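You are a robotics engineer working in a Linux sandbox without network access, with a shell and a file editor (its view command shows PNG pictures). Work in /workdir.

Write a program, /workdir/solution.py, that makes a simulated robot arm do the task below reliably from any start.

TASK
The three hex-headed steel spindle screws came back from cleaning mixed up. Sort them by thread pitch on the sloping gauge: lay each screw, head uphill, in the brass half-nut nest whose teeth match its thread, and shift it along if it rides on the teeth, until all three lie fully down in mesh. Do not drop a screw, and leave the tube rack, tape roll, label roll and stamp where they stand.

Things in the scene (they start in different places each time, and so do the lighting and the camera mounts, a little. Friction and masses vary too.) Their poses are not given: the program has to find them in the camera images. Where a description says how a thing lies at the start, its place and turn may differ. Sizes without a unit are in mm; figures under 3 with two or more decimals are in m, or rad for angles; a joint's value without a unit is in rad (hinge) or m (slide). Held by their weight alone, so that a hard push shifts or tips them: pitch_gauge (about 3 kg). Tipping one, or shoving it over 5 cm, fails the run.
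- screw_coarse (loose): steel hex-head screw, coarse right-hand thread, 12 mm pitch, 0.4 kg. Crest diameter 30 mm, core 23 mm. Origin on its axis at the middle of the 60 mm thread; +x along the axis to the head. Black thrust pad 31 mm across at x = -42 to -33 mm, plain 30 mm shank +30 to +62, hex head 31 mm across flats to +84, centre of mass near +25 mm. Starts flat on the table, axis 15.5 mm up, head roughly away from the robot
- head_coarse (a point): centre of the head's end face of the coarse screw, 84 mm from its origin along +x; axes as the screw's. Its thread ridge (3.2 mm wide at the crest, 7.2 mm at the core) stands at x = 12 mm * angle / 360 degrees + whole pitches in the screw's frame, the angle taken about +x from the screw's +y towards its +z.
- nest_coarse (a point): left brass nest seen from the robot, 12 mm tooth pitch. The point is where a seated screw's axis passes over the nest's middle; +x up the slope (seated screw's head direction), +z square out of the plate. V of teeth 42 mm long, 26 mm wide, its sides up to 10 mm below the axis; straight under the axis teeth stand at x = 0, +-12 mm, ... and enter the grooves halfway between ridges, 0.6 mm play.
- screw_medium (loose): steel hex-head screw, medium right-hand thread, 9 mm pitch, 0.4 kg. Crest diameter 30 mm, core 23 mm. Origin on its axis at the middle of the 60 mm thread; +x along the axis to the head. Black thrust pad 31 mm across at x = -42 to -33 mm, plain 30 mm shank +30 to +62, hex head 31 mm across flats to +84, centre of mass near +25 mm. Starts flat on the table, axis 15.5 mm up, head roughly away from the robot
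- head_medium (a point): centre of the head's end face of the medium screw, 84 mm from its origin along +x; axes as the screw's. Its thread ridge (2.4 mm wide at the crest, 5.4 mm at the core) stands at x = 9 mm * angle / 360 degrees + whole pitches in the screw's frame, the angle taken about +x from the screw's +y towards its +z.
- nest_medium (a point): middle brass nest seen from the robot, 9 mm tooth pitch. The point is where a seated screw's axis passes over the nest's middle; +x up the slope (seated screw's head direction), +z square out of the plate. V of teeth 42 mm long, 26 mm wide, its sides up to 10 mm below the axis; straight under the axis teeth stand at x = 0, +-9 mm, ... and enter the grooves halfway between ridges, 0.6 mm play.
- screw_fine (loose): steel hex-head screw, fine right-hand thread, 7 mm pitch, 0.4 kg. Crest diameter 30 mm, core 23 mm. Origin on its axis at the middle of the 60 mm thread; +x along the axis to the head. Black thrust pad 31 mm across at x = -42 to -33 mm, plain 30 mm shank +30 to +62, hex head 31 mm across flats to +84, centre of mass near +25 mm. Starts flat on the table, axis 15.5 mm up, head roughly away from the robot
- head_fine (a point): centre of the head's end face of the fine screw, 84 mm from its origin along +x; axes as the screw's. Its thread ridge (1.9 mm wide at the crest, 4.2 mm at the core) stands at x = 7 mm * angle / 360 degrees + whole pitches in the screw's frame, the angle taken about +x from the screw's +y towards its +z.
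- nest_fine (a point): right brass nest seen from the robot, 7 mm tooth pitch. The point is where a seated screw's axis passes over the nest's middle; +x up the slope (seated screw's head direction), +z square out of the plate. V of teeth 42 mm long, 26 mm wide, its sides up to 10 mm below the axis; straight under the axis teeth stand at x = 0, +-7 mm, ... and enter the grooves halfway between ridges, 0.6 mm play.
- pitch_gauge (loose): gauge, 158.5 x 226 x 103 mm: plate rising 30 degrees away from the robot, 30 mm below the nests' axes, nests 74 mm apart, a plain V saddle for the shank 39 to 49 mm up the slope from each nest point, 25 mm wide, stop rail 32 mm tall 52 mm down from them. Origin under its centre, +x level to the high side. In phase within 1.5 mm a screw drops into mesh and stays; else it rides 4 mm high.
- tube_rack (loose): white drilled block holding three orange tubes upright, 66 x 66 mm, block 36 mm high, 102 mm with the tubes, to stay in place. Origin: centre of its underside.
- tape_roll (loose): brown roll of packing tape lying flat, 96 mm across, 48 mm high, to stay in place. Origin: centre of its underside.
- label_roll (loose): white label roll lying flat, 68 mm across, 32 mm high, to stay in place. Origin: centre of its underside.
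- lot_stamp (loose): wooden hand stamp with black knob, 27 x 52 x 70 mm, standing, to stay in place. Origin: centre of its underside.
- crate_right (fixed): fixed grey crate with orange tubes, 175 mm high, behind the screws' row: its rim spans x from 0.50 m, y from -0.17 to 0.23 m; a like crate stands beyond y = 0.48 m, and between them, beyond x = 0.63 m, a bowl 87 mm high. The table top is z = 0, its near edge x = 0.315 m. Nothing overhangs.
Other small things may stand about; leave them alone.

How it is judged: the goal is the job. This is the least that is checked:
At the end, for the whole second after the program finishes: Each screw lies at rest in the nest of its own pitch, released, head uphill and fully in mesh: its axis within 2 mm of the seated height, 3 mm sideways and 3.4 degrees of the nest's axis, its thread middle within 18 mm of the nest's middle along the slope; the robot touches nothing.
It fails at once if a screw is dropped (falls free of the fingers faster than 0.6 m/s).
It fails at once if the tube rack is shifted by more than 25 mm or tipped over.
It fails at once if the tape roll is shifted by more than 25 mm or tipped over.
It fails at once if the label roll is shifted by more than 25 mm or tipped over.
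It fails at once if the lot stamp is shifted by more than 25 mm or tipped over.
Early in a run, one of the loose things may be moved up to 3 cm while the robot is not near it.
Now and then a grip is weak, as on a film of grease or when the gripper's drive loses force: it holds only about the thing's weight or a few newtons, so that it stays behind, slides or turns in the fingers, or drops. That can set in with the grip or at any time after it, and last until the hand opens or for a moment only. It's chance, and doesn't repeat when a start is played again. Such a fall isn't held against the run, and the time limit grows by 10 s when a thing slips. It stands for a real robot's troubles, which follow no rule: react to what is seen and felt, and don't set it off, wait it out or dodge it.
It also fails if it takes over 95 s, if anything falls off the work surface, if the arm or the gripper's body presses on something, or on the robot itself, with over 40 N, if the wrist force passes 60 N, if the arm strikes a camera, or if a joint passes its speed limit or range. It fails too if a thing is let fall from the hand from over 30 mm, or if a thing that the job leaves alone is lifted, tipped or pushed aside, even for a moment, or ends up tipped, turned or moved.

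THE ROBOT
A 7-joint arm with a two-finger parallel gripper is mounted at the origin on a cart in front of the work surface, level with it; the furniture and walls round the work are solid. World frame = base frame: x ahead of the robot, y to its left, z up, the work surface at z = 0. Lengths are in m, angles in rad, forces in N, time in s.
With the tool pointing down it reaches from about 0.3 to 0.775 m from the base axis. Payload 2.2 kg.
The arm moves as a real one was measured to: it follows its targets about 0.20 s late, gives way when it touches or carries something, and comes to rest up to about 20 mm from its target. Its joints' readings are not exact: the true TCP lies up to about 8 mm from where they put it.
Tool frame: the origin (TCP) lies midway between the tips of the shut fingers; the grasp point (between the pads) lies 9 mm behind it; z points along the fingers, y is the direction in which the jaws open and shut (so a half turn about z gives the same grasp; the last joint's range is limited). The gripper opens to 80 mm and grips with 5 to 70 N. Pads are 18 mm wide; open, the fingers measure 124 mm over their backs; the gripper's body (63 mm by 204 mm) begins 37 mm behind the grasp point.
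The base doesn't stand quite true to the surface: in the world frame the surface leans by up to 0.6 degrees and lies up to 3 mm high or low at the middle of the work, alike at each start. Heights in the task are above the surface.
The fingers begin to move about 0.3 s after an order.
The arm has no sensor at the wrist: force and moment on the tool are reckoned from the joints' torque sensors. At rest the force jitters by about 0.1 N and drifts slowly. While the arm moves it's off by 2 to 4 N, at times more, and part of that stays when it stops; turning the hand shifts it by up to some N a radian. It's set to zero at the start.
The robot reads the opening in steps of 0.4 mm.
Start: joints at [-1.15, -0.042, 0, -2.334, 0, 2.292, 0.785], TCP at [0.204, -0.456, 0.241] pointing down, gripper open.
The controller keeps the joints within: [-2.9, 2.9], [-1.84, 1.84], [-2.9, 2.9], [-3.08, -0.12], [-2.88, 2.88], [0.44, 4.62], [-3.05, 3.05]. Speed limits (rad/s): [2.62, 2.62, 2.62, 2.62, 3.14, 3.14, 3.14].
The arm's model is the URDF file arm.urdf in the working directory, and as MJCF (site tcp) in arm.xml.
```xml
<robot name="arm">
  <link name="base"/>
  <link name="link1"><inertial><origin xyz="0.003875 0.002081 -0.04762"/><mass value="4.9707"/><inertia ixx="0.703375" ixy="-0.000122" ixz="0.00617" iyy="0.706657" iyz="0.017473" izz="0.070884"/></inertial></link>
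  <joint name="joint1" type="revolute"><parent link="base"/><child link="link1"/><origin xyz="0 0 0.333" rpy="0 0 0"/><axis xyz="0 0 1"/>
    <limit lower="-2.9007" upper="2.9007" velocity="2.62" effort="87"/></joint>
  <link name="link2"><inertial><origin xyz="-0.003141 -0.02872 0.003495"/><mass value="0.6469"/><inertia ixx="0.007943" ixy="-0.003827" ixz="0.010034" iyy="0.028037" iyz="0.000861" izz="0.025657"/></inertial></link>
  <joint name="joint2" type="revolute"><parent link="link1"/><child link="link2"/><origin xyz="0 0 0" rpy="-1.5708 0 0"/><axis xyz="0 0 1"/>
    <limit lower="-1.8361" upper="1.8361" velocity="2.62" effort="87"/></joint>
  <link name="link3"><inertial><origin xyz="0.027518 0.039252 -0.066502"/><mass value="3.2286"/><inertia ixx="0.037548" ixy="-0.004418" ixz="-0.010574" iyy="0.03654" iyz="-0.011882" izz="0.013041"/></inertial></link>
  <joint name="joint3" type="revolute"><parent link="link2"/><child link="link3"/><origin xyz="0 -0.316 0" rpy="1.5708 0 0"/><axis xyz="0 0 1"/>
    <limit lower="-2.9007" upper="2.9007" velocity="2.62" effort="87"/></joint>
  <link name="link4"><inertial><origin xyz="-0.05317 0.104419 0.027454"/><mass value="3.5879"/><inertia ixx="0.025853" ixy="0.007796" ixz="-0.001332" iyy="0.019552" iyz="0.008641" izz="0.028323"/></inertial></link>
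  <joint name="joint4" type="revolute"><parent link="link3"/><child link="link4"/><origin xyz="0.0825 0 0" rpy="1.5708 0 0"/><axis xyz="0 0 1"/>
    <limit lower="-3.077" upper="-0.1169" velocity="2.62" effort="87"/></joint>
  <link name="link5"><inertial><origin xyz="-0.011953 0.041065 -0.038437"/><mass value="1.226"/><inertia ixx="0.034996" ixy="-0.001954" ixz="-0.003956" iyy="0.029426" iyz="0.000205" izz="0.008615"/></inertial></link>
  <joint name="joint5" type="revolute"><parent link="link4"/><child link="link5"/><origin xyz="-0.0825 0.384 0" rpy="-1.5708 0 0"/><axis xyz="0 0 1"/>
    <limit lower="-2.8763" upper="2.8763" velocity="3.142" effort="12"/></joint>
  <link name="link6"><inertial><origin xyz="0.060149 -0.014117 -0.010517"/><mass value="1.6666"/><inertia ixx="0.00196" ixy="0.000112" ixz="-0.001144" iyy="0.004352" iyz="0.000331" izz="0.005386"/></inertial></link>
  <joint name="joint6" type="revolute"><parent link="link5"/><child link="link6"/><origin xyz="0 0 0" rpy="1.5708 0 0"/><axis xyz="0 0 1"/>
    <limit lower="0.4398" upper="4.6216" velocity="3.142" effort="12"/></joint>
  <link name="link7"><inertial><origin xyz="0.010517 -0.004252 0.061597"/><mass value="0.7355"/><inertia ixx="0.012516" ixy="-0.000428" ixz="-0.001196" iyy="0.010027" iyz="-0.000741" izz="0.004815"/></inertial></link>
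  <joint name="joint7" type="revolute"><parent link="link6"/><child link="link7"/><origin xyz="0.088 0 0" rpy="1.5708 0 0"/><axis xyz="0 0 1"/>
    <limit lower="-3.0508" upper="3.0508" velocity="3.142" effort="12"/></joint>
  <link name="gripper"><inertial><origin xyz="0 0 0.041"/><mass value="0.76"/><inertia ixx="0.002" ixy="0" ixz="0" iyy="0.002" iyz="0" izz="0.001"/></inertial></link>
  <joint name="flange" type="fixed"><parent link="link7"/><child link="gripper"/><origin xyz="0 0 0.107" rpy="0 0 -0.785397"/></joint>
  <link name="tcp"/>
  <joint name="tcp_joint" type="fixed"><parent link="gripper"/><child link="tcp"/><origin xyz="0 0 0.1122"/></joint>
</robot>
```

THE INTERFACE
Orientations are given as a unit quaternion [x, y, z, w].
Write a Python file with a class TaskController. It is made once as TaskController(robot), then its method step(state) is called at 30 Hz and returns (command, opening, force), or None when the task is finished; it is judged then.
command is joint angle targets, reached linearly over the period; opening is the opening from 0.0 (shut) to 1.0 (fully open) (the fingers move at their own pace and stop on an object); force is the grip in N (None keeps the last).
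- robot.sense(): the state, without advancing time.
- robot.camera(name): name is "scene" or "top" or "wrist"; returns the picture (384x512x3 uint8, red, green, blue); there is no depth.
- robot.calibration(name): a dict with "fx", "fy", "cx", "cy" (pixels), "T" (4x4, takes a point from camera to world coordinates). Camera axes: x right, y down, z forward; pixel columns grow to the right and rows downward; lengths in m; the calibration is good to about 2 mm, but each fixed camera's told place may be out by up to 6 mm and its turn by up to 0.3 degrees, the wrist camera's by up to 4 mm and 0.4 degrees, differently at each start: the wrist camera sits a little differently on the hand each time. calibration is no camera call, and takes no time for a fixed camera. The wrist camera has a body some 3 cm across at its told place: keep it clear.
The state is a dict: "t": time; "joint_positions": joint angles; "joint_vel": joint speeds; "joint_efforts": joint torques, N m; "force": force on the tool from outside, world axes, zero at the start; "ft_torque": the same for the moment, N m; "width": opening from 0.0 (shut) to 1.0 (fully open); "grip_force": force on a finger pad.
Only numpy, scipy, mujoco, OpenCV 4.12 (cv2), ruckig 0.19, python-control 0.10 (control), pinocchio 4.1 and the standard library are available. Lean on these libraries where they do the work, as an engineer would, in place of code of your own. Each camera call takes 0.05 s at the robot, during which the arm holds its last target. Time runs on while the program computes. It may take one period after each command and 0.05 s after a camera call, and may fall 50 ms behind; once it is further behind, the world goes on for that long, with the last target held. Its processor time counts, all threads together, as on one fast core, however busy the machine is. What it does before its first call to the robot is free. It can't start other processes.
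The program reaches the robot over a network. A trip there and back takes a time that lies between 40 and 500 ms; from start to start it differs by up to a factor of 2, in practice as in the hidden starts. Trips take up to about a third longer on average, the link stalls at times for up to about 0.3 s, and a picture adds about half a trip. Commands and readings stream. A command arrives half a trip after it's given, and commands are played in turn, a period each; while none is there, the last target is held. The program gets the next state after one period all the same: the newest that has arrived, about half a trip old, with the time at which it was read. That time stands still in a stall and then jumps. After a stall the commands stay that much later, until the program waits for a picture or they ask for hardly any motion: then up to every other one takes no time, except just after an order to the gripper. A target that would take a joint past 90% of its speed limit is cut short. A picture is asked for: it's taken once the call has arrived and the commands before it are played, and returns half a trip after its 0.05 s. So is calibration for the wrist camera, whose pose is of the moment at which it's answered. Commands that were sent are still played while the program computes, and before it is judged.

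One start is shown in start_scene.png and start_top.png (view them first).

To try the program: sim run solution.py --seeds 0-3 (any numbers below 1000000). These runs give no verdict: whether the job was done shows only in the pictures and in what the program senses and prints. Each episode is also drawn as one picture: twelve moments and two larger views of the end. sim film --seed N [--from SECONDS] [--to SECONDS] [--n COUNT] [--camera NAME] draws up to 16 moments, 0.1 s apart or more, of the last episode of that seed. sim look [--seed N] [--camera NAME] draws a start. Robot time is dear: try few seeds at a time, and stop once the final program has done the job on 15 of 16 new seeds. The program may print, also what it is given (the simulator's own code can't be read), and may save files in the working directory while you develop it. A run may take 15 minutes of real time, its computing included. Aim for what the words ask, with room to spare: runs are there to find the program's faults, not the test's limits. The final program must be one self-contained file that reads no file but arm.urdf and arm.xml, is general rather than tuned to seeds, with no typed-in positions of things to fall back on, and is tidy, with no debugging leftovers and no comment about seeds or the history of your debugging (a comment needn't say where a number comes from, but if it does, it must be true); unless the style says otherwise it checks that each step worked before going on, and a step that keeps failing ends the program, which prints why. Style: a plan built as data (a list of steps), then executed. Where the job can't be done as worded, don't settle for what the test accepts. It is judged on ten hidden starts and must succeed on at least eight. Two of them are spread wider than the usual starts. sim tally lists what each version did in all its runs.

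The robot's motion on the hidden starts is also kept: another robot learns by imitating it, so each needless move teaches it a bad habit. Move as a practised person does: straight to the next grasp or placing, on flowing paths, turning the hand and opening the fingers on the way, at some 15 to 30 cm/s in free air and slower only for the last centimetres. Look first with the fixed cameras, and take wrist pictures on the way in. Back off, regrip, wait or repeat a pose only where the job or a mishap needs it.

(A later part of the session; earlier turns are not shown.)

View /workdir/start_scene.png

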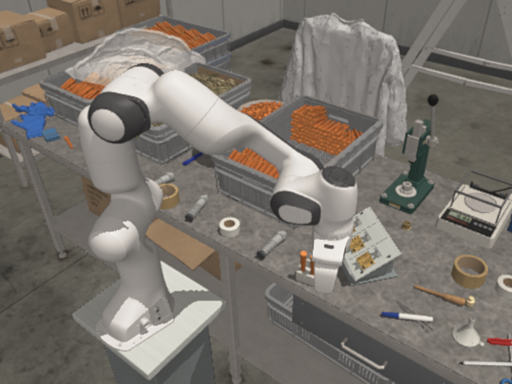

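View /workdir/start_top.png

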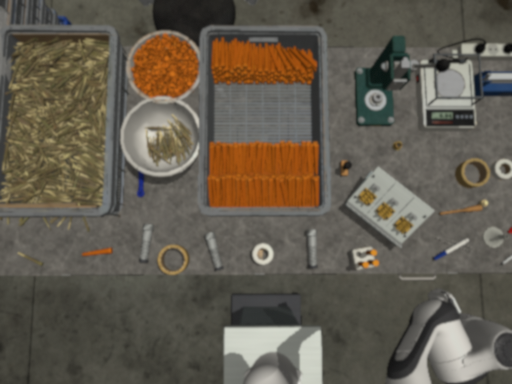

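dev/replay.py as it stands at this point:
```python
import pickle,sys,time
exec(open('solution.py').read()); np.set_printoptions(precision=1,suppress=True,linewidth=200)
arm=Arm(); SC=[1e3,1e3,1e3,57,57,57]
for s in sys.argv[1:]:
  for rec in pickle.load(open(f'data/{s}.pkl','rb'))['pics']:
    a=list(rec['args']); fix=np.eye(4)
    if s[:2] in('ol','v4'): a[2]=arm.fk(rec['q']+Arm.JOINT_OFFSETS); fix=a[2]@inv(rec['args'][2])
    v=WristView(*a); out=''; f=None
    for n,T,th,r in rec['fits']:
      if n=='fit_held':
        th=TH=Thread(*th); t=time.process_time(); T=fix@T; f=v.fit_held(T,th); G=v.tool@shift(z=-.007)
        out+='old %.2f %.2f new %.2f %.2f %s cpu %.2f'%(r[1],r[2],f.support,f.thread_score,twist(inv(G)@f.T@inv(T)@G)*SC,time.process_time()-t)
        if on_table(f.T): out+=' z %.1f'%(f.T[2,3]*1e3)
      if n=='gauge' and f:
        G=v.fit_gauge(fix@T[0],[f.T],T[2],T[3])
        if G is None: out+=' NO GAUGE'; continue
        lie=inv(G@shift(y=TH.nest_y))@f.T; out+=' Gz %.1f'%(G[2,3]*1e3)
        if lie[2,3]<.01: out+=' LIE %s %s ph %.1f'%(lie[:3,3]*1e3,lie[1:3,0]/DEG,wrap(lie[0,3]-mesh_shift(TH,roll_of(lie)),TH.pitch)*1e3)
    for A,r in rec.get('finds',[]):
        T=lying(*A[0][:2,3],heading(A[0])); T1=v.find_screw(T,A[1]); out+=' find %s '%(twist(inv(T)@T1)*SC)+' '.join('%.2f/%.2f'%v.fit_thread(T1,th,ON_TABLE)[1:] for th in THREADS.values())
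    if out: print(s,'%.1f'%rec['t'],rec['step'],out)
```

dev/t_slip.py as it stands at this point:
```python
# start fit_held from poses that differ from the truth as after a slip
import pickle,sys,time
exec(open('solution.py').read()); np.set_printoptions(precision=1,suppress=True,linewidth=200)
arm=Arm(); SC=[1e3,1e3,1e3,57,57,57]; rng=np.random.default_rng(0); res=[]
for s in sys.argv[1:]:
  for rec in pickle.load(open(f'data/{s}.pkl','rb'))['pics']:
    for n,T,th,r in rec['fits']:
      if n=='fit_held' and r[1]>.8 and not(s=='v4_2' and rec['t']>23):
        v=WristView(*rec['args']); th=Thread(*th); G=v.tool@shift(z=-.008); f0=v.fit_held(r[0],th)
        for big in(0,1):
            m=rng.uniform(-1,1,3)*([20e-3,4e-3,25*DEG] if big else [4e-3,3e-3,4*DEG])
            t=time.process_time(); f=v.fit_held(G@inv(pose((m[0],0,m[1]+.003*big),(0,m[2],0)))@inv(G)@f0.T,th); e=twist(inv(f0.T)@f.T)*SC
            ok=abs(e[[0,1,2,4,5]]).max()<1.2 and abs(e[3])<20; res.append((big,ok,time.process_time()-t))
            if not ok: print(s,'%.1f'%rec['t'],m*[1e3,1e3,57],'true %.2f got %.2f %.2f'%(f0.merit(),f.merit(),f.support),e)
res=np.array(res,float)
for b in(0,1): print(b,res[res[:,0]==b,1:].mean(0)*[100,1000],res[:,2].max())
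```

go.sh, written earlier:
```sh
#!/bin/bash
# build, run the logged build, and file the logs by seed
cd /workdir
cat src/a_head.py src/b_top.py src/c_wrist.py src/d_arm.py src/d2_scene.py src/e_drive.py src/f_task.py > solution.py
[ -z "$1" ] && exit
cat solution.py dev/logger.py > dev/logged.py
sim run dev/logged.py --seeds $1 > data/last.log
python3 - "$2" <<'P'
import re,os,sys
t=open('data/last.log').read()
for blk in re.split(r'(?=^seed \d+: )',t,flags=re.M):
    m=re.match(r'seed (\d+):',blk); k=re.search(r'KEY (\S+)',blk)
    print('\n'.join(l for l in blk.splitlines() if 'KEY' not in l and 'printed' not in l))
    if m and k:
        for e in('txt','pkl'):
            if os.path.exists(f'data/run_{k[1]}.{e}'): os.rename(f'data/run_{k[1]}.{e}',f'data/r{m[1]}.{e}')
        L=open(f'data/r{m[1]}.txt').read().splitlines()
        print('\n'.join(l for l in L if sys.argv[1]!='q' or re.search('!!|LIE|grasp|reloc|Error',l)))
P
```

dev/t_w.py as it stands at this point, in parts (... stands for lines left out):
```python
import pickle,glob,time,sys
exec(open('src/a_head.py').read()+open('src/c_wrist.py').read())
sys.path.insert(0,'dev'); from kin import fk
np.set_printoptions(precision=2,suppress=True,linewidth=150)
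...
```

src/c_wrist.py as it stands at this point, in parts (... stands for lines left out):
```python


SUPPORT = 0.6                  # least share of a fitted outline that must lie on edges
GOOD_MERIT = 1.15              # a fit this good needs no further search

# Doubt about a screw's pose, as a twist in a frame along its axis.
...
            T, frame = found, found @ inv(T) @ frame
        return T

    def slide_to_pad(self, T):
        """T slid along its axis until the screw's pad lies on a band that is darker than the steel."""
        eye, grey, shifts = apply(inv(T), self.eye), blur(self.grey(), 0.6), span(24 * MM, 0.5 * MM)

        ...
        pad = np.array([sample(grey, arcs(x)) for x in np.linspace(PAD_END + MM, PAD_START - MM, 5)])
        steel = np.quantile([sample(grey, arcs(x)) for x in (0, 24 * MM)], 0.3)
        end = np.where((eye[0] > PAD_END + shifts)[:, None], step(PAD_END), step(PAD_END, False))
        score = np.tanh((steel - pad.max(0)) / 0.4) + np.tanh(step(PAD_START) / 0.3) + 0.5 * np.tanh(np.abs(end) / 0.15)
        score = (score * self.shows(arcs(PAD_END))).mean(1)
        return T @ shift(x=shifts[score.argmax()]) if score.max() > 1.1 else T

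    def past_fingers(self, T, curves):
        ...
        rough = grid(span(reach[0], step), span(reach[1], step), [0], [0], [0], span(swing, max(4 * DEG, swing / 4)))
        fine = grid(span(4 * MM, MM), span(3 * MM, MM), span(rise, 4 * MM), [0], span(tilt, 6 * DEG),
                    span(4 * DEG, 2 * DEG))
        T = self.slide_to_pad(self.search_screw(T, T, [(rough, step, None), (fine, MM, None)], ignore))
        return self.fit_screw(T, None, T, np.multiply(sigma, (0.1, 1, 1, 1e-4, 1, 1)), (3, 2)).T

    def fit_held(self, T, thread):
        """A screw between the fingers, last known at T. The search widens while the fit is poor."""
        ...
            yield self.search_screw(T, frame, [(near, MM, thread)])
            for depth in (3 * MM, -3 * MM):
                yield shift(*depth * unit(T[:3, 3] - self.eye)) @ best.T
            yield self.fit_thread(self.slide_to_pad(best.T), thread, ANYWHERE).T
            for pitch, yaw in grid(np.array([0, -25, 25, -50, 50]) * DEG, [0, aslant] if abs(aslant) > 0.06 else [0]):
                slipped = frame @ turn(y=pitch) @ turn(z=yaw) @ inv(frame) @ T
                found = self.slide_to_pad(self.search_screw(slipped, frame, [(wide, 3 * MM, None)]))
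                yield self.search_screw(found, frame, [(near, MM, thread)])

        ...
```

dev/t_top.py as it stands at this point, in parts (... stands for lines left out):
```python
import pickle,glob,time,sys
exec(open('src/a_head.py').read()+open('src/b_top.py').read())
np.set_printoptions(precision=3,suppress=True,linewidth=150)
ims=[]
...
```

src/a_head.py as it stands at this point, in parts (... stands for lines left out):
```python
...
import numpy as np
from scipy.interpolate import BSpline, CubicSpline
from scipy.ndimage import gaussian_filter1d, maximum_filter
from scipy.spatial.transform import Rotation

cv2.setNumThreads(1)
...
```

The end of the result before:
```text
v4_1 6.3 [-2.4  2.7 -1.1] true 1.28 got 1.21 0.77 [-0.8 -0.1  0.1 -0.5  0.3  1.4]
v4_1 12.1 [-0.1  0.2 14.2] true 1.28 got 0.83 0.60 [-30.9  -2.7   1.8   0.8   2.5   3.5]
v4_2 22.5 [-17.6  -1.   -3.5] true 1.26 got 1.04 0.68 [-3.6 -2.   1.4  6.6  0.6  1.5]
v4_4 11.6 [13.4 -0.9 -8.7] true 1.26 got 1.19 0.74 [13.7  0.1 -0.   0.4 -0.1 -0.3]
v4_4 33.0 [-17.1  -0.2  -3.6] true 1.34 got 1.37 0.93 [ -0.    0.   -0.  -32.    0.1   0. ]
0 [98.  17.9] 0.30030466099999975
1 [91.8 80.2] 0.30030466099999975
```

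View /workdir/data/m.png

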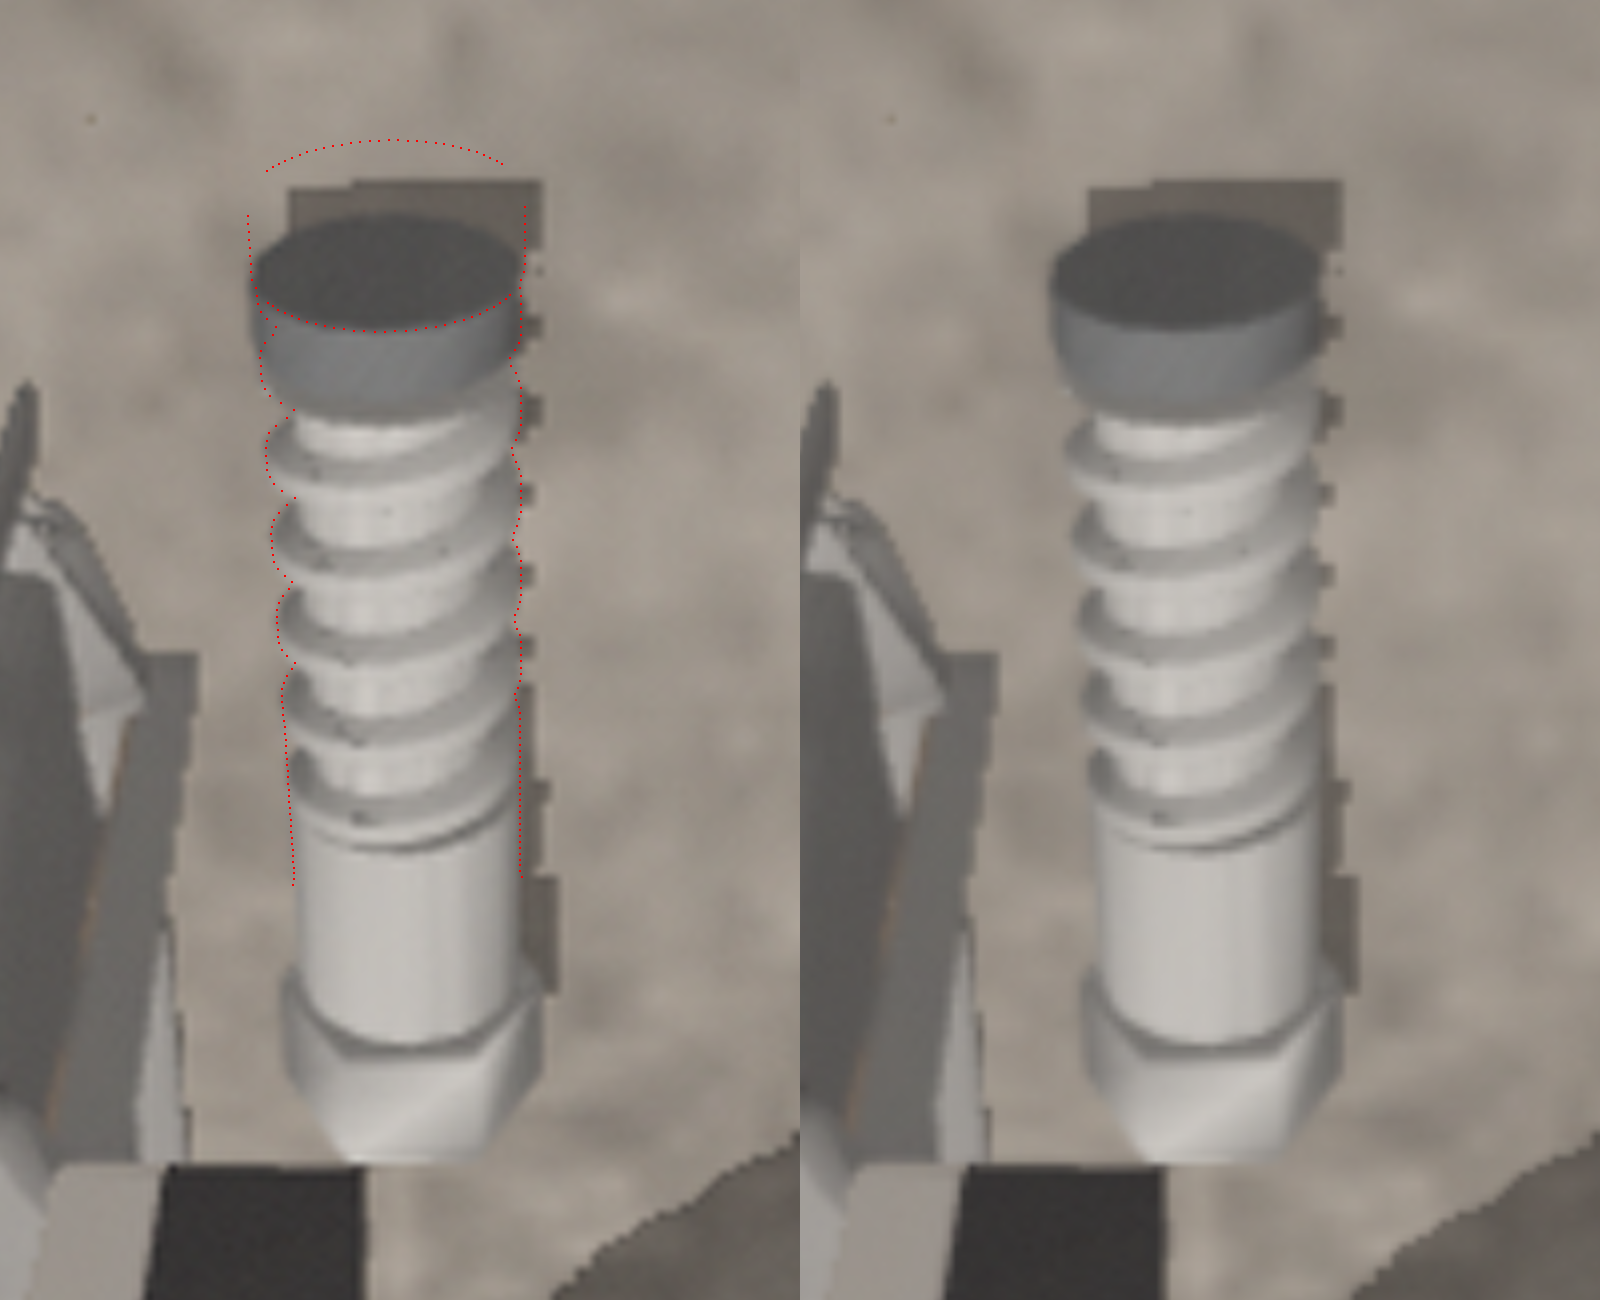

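```bash
cd /workdir && python3 - <<'E'
p='src/c_wrist.py'; s=open(p).read()
s=s.replace('''    def slide_to_pad(self, T):
        """T slid along its axis until the screw's pad lies on a band that is darker than the steel."""''','''    def slid_to_pad(self, T):
        """T slid along its axis to the places where the screw's pad lies on a band darker than the steel."""''')
s=s.replace('''        score = np.tanh((steel - pad.max(0)) / 0.4) + np.tanh(step(PAD_START) / 0.3) + 0.5 * np.tanh(np.abs(end) / 0.15)
''','''        score = np.tanh((steel - pad.max(0)) / 0.4) + np.tanh(step(PAD_START) / 0.3) + np.tanh(np.abs(end) / 0.15)
''')
s=s.replace('''        return T @ shift(x=shifts[score.argmax()]) if score.max() > 1.1 else T''','''        best = sorted(find_peaks(score, max(1.0, score.max() - 0.8), distance=6)[0], key=lambda i: -score[i])
        return [T @ shift(x=shifts[i]) for i in best[:3]] or [T]''')
s=s.replace('''        T = self.slide_to_pad(self.search_screw(T, T, [(rough, step, None), (fine, MM, None)], ignore))
        return self.fit_screw(T, None, T, np.multiply(sigma, (0.1, 1, 1, 1e-4, 1, 1)), (3, 2)).T
''','''        T = self.search_screw(T, T, [(rough, step, None), (fine, MM, None)], ignore)
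        sigma = np.multiply(sigma, (0.1, 1, 1, 1e-4, 1, 1))
        fits = [self.fit_screw(S, None, S, sigma, (3, 2)) for S in self.slid_to_pad(T)]
        return max(fits, key=lambda fit: fit.support).T
''')
s=s.replace('''            yield self.fit_thread(self.slide_to_pad(best.T), thread, ANYWHERE).T
''','''            for found in self.slid_to_pad(best.T):
                yield self.fit_thread(found, thread, ANYWHERE).T
''')
s=s.replace("found = self.slide_to_pad(self.search_screw(slipped, frame, [(wide, 3 * MM, None)]))","found = self.slid_to_pad(self.search_screw(slipped, frame, [(wide, 3 * MM, None)]))[0]")
s=s.replace("GOOD_MERIT = 1.15 ","GOOD_MERIT = 1.2  ")
open(p,'w').write(s)
p='src/a_head.py'; s=open(p).read()
s=s.replace("from scipy.spatial","from scipy.signal import find_peaks\nfrom scipy.spatial")
open(p,'w').write(s)
E
dev/go.sh; OMP_NUM_THREADS=1 python3 dev/replay.py v4_1 v4_2 v4_3 v4_4 | grep identify;OMP_NUM_THREADS=1 python3 dev/t_slip.py old_r0 v4_1 v4_2 v4_3 v4_4; dev/go.sh 2,5,7
```

```text
v4_1 4.5 identify  find [ 5.1 -6.5  0.  -0.  -0.2 -0.3] 0.72/0.31 0.74/0.38 0.93/0.71
v4_1 19.1 identify  find [ 6.2 -3.3  0.  -0.  -0.2 -0.5] 0.74/0.33 0.95/0.72 0.70/0.27
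v4_1 44.6 identify  find [-0.7 10.1  0.1  0.   0.  -9.2] 0.73/0.29 0.94/0.73 0.71/0.23
v4_1 54.5 identify  find [ -1.  -25.8  -0.1  -0.    0.    0.5] 0.80/0.44 0.73/0.31 0.73/0.33
v4_1 61.1 identify  find [ 0.2 -1.2  0.   0.  -0.3  0.8] 0.94/0.72 0.73/0.29 0.71/0.24
v4_2 4.0 identify  find [ 0.2 -4.  -0.1 -0.  -0.1 -1.7] 0.81/0.69 0.69/0.28 0.68/0.26
v4_2 14.5 identify  find [-2.4 -3.3 -0.1 -0.  -0.2 -2.2] 0.73/0.35 0.76/0.44 0.90/0.76
v4_3 5.0 identify  find [ 4.1  1.2  0.1 -0.  -0.4 -2.9] 0.77/0.39 0.83/0.45 0.99/0.87
v4_3 14.2 identify  find [ 2.4  1.6  0.1  0.  -0.4  0.4] 0.79/0.37 0.82/0.44 0.98/0.85 find [-2.4 -1.9  0.1  0.  -0.   0.4] 0.57/0.60 0.65/0.70 0.67/0.76
v4_3 25.6 identify  find [ 5.4  5.7 -0.1 -0.  -0.3 -3.8] 0.79/0.47 0.99/0.86 0.84/0.54
v4_3 36.5 identify  find [ 0.1  5.4  0.   0.  -0.4  0.3] 0.98/0.88 0.79/0.39 0.78/0.37
v4_3 40.5 identify  find [-5.5 -0.3 -0.  -0.  -0.3 -2.4] 0.98/0.84 0.78/0.39 0.77/0.37
v4_4 4.2 identify  find [ 7.2  1.1  0.  -0.  -0.1 -2. ] 0.73/0.25 0.74/0.29 0.92/0.63
v4_4 16.0 identify  find [ 4.7 -3.4 -0.  -0.  -0.2 -0.2] 0.92/0.73 0.75/0.31 0.72/0.25
v4_4 26.2 identify  find [ 7.7  1.9 -0.1  0.  -0.3  0.5] 0.71/0.42 0.89/0.70 0.77/0.56
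v4_1 6.3 [-2.4  2.7 -1.1] true 1.28 got 1.21 0.77 [-0.8 -0.1  0.1 -0.5  0.3  1.4]
v4_1 12.1 [-0.1  0.2 14.2] true 1.28 got 0.83 0.60 [-30.9  -2.7   1.8   0.8   2.5   3.5]
v4_2 22.5 [-17.6  -1.   -3.5] true 1.26 got 1.08 0.73 [  -1.1   -1.9    1.4 -150.    -1.9    1.2]
v4_3 20.5 [  6.8   1.7 -16.6] true 1.23 got 1.29 0.87 [-0.7 -0.1  0.  -0.1  0.5  1.4]
v4_4 11.6 [13.4 -0.9 -8.7] true 1.26 got 1.39 0.95 [ 0.1 -0.2  0.2 49.  -0.4 -0.3]
v4_4 33.0 [-17.1  -0.2  -3.6] true 1.34 got 1.37 0.93 [ -0.    0.   -0.  -32.    0.1   0. ]
0 [98.  19.5] 0.38115682200000034
1 [89.8 93.1] 0.38115682200000034

seed 2: ran (32.7 s, 1.52 s of it while the program computed)
  peaks (forces smoothed over 0.04 s; joint_speed as a share of its limit): {'wrist_N': 6.52, 'joint_speed': 0.45}
  0.0 survey w 79.8 F 0 
  0.2 approach w 79.8 F 0 
  3.8 identify w 50.1 F 0 
     find d [ 0.2 -4.  -0.1 -0.  -0.  -1.6] cpu 0.04
     fit_thread 12 sup 0.80 thr 0.71 roll -1 cpu 0.01
     fit_thread 9 sup 0.66 thr 0.29 roll 167 cpu 0.01
     fit_thread 7 sup 0.67 thr 0.24 roll 99 cpu 0.01
  4.0 make_room w 50.1 F 0 
  4.0 grasp w 50.1 F 0 ((27, 0, 0, 0), 'coarse', array([391.9, 170.9]))
  5.4 check_grip w 28.5 F 68 
     fit_held 12 sup 0.93 thr 0.72 d [-0.2  0.2 -0.3  2.4 -0.4  0.1] cpu 0.00
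  5.6 carry w 28.5 F 68 
  8.8 seat w 28.5 F 68 
     fit_held 12 sup 0.91 thr 0.84 d [ 0.1 -0.1 -0.1  0.7 -0.2 -0. ] cpu 0.01
     gauge [-0.8 -3.  -0.4  0.1  0.  -0.1] cpu 0.02
  9.8 release w 28.5 F 68 
     LIE felt coarse True [-1.4 -0.2 -0.7] ang [-0.   0.2] phase err 1.5
     fit_held 12 sup 0.94 thr 0.90 d [ 3.1 -0.   0.5  0.3 -0.2  0.2] cpu 0.04
     gauge [-0.2 -0.2 -0.2  0.1  0.   0. ] cpu 0.00
     LIE seen coarse True [-3.6  0.2 -1. ] ang [-0.3  0.5] phase err -0.6
 10.4 approach w 49.7 F 0 
 14.1 identify w 50.1 F 0 
     find d [-1.4 -3.5 -0.2 -0.  -0.3 -2.2] cpu 0.02
     fit_thread 9 sup 0.80 thr 0.51 roll 114 cpu 0.01
     fit_thread 7 sup 0.95 thr 0.80 roll -2 cpu 0.00
 14.2 make_room w 50.1 F 0 
 14.2 grasp w 50.1 F 0 ((27, 10, -9, -6), 'fine', array([452.5, 252.5]))
 15.9 check_grip w 28.9 F 85 
     fit_held 7 sup 0.86 thr 0.86 d [-0.2 -0.5 -1.   0.3 -0.4  1.9] cpu 0.01
 16.1 carry w 28.9 F 86 
 20.2 seat w 28.9 F 84 
     fit_held 7 sup 0.89 thr 0.87 d [ 0.1 -0.2 -0.4 -0.4 -0.8  0.2] cpu 0.01
     gauge [ 0.6 -0.5  0.9 -0.3 -0.  -0.2] cpu 0.02
 21.3 release w 28.9 F 84 
     LIE felt fine True [-1.3 -0.1 -0.6] ang [-0.   0.1] phase err 0.4
     fit_held 7 sup 0.90 thr 0.88 d [ 1.2 -0.4  0.5  1.  -1.   0. ] cpu 0.04
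     gauge [-0.2 -0.1 -0.3  0.1  0.   0.1] cpu 0.01
     LIE seen fine True [-1.9  0.1 -1.2] ang [-0.2  1.1] phase err -0.2
 22.0 approach w 49.7 F 0 
 24.0 identify w 50.1 F 0 
     find d [-3.8 24.1 -0.  -0.  -0.1 -2.3] cpu 0.02
     fit_thread 9 sup 0.84 thr 0.75 roll -2 cpu 0.01
 24.2 make_room w 50.1 F 0 
 24.2 grasp w 50.1 F 0 ((27, 10, 9, -6), 'medium', array([ 436.3, -144.5]))
 26.4 check_grip w 29.3 F 66 
     fit_held 9 sup 0.85 thr 0.74 d [ 0.3  1.3 -0.6 -0.1 -0.6 -1.2] cpu 0.01
 26.6 carry w 28.9 F 66 
 28.9 seat w 28.9 F 66 
     fit_held 9 sup 0.87 thr 0.78 d [ 0.2 -0.4 -0.4  0.8 -0.9  0.1] cpu 0.01
     gauge [-0.4  0.3  0.1 -0.  -0.   0.1] cpu 0.02
 29.9 release w 28.9 F 66 
     LIE felt medium True [-2.  -0.1 -0.6] ang [-0.  -0.1] phase err 0.1
     fit_held 9 sup 0.82 thr 0.80 d [ 0.7  0.3  0.2  1.6  0.4 -0.2] cpu 0.01
     gauge [-0.2  0.2  0.   0.1  0.1  0. ] cpu 0.00
     LIE seen medium True [-2.3 -0.  -0.8] ang [-0.  -0.2] phase err -0.2
 30.6 withdraw w 49.7 F 0 
!! All three screws lie in mesh.
seed 5: ran (35.15 s, 1.57 s of it while the program computed)
  peaks (forces smoothed over 0.04 s; joint_speed as a share of its limit): {'wrist_N': 5.73, 'joint_speed': 0.45}
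  0.0 survey w 79.8 F 0 
  0.3 approach w 79.8 F 0 
  4.2 identify w 50.1 F 0 
     find d [ 1.7  2.1 -0.  -0.   0.1  0.2] cpu 0.03
     fit_thread 12 sup 0.72 thr 0.21 roll 158 cpu 0.01
     fit_thread 9 sup 0.74 thr 0.26 roll 157 cpu 0.01
     fit_thread 7 sup 0.91 thr 0.61 roll 1 cpu 0.01
  4.5 make_room w 50.1 F 0 
  4.5 grasp w 50.1 F 0 ((27, 0, 0, 0), 'fine', array([ 403.6, -109.3]))
  6.0 check_grip w 28.5 F 68 
     fit_thread 7 sup 0.85 thr 0.69 roll -4 cpu 0.01
     fit_held 7 sup 0.86 thr 0.69 d [-0.1  0.3 -0.4  6.  -0.3 -0.2] cpu 0.05
  6.2 carry w 28.5 F 68 
  8.7 seat w 28.5 F 68 
     fit_held 7 sup 0.93 thr 0.83 d [ 0.1 -0.2  0.3  1.4  0.1  0.2] cpu 0.01
     gauge [ 25.4  -1.2 -15.   -0.3   0.   -0.1] cpu 0.02
  9.9 release w 28.5 F 68 
     LIE felt fine True [-1.5 -0.2 -1.3] ang [-0.   0.1] phase err 0.3
     fit_held 7 sup 0.94 thr 0.88 d [ 1.5 -0.3  0.4  1.6 -0.   0.1] cpu 0.06
     gauge [-0.3 -0.2 -0.   0.2  0.   0.1] cpu 0.01
     LIE seen fine True [-2.7  0.  -1.4] ang [-0.2  0.2] phase err -0.8
 10.6 approach w 49.7 F 0 
 13.8 identify w 50.1 F 0 
     find d [ 2.9  1.7  0.1  0.   0.  -2.8] cpu 0.02
     fit_thread 12 sup 0.97 thr 0.75 roll -4 cpu 0.01
     fit_thread 9 sup 0.75 thr 0.27 roll 173 cpu 0.01
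 14.0 make_room w 50.1 F 0 
 14.0 grasp w 50.1 F 0 ((39, 0, 0, 6), 'coarse', array([402.4, 138.8]))
 15.6 check_grip w 28.9 F 63 
     fit_held 12 sup 0.94 thr 0.81 d [-0.2  0.4 -0.3 -2.3 -0.1 -0.1] cpu 0.01
 15.8 carry w 28.9 F 68 
 19.1 seat w 28.9 F 68 
     fit_held 12 sup 0.97 thr 0.92 d [ 0.  -0.1 -0.1 -1.4 -0.4  0.2] cpu 0.01
     gauge [-0.6  0.5  0.5  0.1  0.  -0.1] cpu 0.02
 20.1 release w 28.9 F 68 
     LIE felt coarse True [-2.3 -0.2 -0.9] ang [-0.   0.1] phase err 0.6
     fit_held 12 sup 0.96 thr 0.93 d [ 1.5 -0.1  0.4  0.6 -0.4  0.4] cpu 0.04
     gauge [-0.2 -0.1  0.6 -0.  -0.   0.1] cpu 0.01
     LIE seen coarse True [-3.3  0.2 -2.1] ang [-0.6  0.5] phase err -0.4
 20.9 approach w 49.7 F 0 
 24.4 identify w 50.1 F 0 
     find d [ 1.9  0.5 -0.   0.  -0.2  0.8] cpu 0.02
     fit_thread 9 sup 0.90 thr 0.63 roll -4 cpu 0.01
 24.7 make_room w 50.1 F 0 
 24.7 grasp w 50.1 F 0 ((7, 10, -18, -6), 'medium', array([507. , 280.5]))
 26.7 check_grip w 32.0 F 63 
     fit_held 9 sup 0.85 thr 0.74 d [-0.3 -0.6 -0.9 -0.1 -0.9  1.9] cpu 0.06
 26.9 carry w 29.3 F 118 
 31.1 seat w 29.3 F 115 
     fit_held 9 sup 0.84 thr 0.88 d [ 0.2  0.1 -0.6 -1.7 -0.4  0.1] cpu 0.01
     gauge [ 0.6 -0.7 -0.2 -0.3  0.  -0.4] cpu 0.02
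 32.1 release w 29.3 F 115 
     LIE felt medium True [-1.3 -0.6 -0.6] ang [-0.1  0.2] phase err 0.8
     fit_held 9 sup 0.90 thr 0.78 d [ 0.7 -0.   1.3 -1.2 -0.6 -0.1] cpu 0.07
     gauge [-0.8 -0.2 -0.2  0.  -0.  -0. ] cpu 0.01
     LIE seen medium True [-1.3  0.2 -2.2] ang [0.1 1. ] phase err 0.8
 32.9 withdraw w 49.7 F 0 
!! All three screws lie in mesh.
seed 7: ran (35.5 s, 1.26 s of it while the program computed)
  peaks (forces smoothed over 0.04 s; joint_speed as a share of its limit): {'wrist_N': 6.11, 'joint_speed': 0.45}
seed 2 drawn, picture: /workdir/pics/film_34_2.png
seed 5 drawn, picture: /workdir/pics/film_34_5.png
seed 7 drawn, picture: /workdir/pics/film_34_7.png
3 run
  0.0 survey w 79.8 F 0 
  0.3 approach w 79.8 F 0 
  4.0 identify w 50.1 F 0 
     find d [ 1.1  3.  -0.  -0.  -0.2 -1.6] cpu 0.04
     fit_thread 12 sup 0.98 thr 0.82 roll -6 cpu 0.01
     fit_thread 9 sup 0.73 thr 0.28 roll 153 cpu 0.01
     fit_thread 7 sup 0.72 thr 0.26 roll -160 cpu 0.01
  4.3 make_room w 50.1 F 0 
  4.3 grasp w 50.1 F 0 ((39, 0, -18, 0), 'coarse', array([406.9, -47.5]))
  6.1 check_grip w 33.2 F 63 
     fit_held 12 sup 0.93 thr 0.84 d [-0.1 -0.5 -0.5 -0.2 -0.3  0.8] cpu 0.01
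  6.4 carry w 33.2 F 62 
  9.1 seat w 33.2 F 63 
     fit_held 12 sup 0.91 thr 0.89 d [-0.  -0.2  0.5  0.  -1.5  0. ] cpu 0.01
     gauge [ 1.  -2.4 -0.7  0.2  0.   0.1] cpu 0.02
 10.1 release w 33.2 F 63 
     LIE felt coarse True [-3.5  0.1 -1.4] ang [ 0.  -0.1] phase err -0.6
     fit_held 12 sup 0.94 thr 0.86 d [ 1.7 -0.7 -0.1 -2.6 -0.  -0. ] cpu 0.07
     gauge [-0.2  0.  -0.2 -0.   0.   0. ] cpu 0.01
     LIE seen coarse True [-3.3  0.2 -1.3] ang [-0.2  0.9] phase err -0.5
 10.8 approach w 49.7 F 0 
 14.7 identify w 50.1 F 0 
     find d [22.2  0.6 -0.   0.  -0.3  1.1] cpu 0.02
     fit_thread 9 sup 0.80 thr 0.38 roll 163 cpu 0.01
     fit_thread 7 sup 0.96 thr 0.71 roll -1 cpu 0.01
 15.1 make_room w 50.1 F 0 
 15.1 grasp w 50.1 F 0 ((27, 0, 0, -6), 'fine', array([549.1, 338.9]))
 16.6 check_grip w 28.5 F 68 
     fit_held 7 sup 0.96 thr 0.79 d [ 0.5  0.2 -0.9  1.4 -0.1 -0. ] cpu 0.01
 16.8 carry w 28.5 F 68 
 21.5 seat w 28.5 F 68 
     fit_held 7 sup 0.89 thr 0.88 d [ 0.  -0.   0.1  0.7 -0.   0. ] cpu 0.01
     gauge [ 0.2  0.1  0.5 -0.3  0.  -0.1] cpu 0.02
 22.5 release w 28.5 F 68 
     LIE felt fine True [-1.  -0.1 -1. ] ang [-0.2  0.1] phase err 0.7
     fit_held 7 sup 0.94 thr 0.90 d [ 2.2  0.3  0.6  2.7 -0.5 -0.1] cpu 0.05
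     gauge [-0.6 -0.1 -0.2  0.2 -0.   0.1] cpu 0.01
     LIE seen fine True [-2.4  0.2 -1.3] ang [-0.2  0.6] phase err -0.7
 23.3 approach w 49.7 F 0 
 26.4 identify w 50.1 F 0 
     find d [-10.3   0.8   0.1  -0.    0.    1.4] cpu 0.02
     fit_thread 9 sup 0.97 thr 0.76 roll -3 cpu 0.01
 26.6 make_room w 50.1 F 0 
 26.6 grasp w 50.1 F 0 ((27, 0, 0, 6), 'medium', array([387.2, 217.1]))
 28.1 check_grip w 28.9 F 46 
     fit_held 9 sup 0.91 thr 0.82 d [ 0.2  0.2 -0.5 -0.7 -0.6  0.2] cpu 0.01
 28.3 carry w 28.5 F 68 
 31.6 seat w 28.5 F 68 
     fit_held 9 sup 0.92 thr 0.85 d [ 0.1 -0.1  0.   0.  -0.1  0.1] cpu 0.01
     gauge [ 0.5  0.1  0.2 -0.  -0.1  0. ] cpu 0.02
 32.6 release w 28.5 F 68 
     LIE felt medium True [-3.2 -0.2 -0.9] ang [-0.1 -0. ] phase err -0.7
     fit_held 9 sup 0.95 thr 0.90 d [ 0.6  0.2 -0.   0.  -0.7  0.1] cpu 0.01
     gauge [-0.3  0.1 -0.2 -0.1  0.   0. ] cpu 0.01
     LIE seen medium True [-3.3  0.  -1. ] ang [-0.2  0.7] phase err -0.8
 33.4 withdraw w 49.7 F 0 
!! All three screws lie in mesh.
```

View /workdir/pics/film_34_5.png

```bash
cd /workdir && cat dev/plot.py; python3 dev/plot.py 7 2>/dev/null
```

View /workdir/data/m.png

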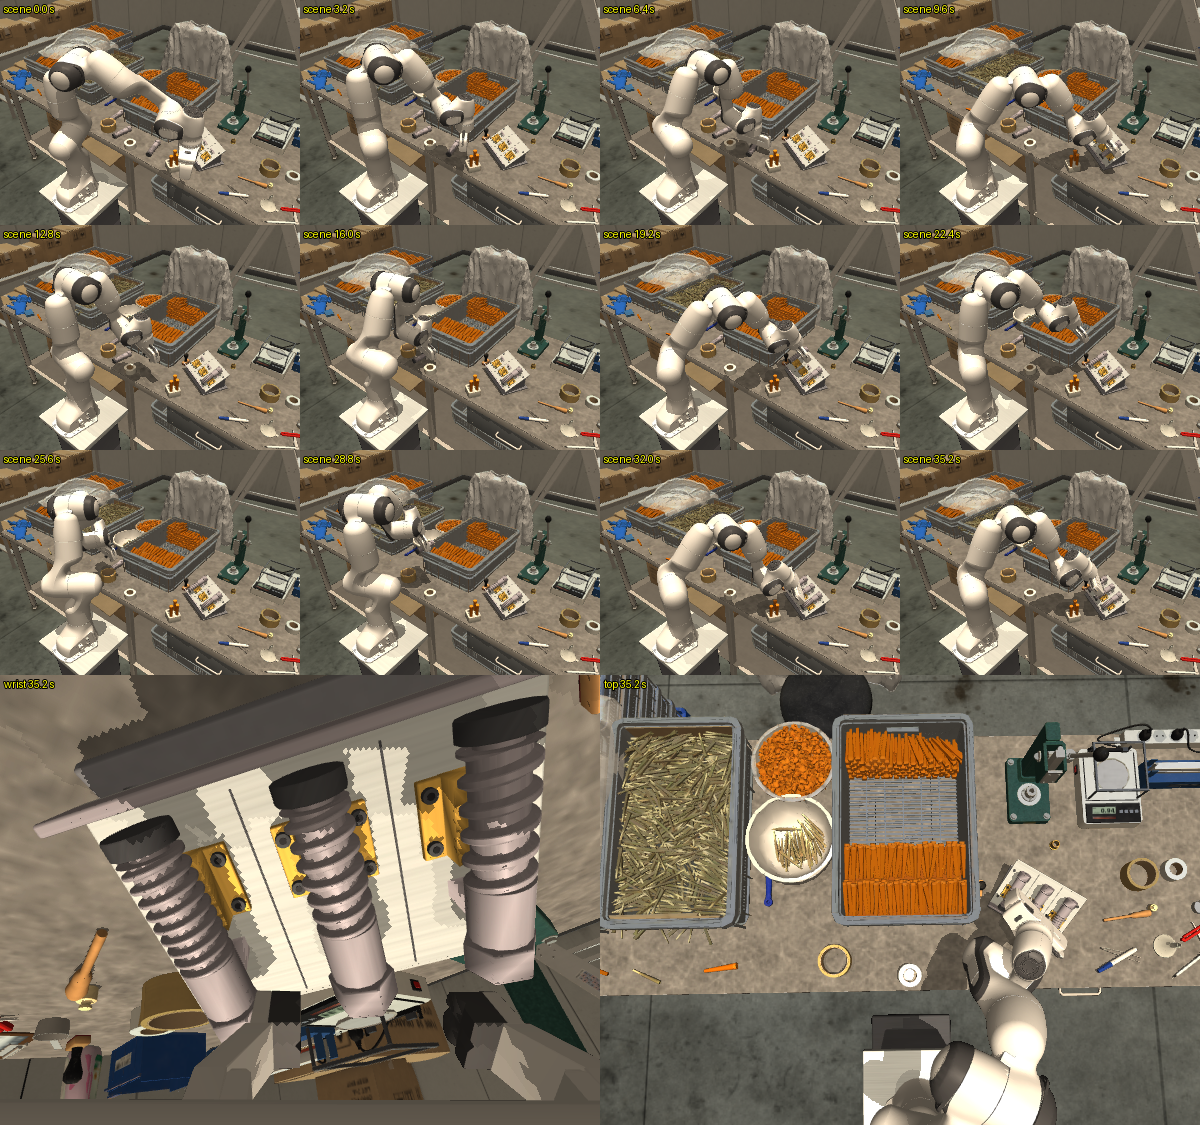

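```text
import sys,pickle; sys.path.insert(0,'dev')
from kin import *
import matplotlib; matplotlib.use('Agg'); import matplotlib.pyplot as plt
L=pickle.load(open(f'data/r{sys.argv[1]}.pkl','rb'))['ticks']
t=np.array([l[0]['t'] for l in L]); q=np.array([l[0]['joint_positions'] for l in L]); ref=np.array([l[2] for l in L]); c=np.array([l[1] for l in L])
P=np.array([fk(x)[:3,3] for x in q]); R=np.array([fk(x)[:3,3] for x in ref])
f,a=plt.subplots(7,1,figsize=(20,17),sharex=True)
a[0].plot(t,P); a[0].plot(t,R,':'); _,u=np.unique(t,return_index=True); a[1].plot(t[u],np.linalg.norm(np.gradient(P[u],t[u],axis=0),axis=1))
a[2].plot(t,q); a[2].plot(t,c,':'); a[3].plot(t,[l[0]['force'] for l in L]); a[4].plot(t,[l[0]['ft_torque'] for l in L]); a[5].plot(t,[l[0]['width']*80 for l in L]); a[5].set_ylim(20,40); a[6].plot(t,[l[0]['grip_force'] for l in L])
for i in range(1,len(L)):
    if L[i][4]!=L[i-1][4]: a[1].text(t[i],.3,L[i][4],rotation=90)
for x in a: x.grid()
if len(sys.argv)>2: a[0].set_xlim(*map(float,sys.argv[2:4]))
plt.tight_layout(); plt.savefig('data/m.png',dpi=90)
```

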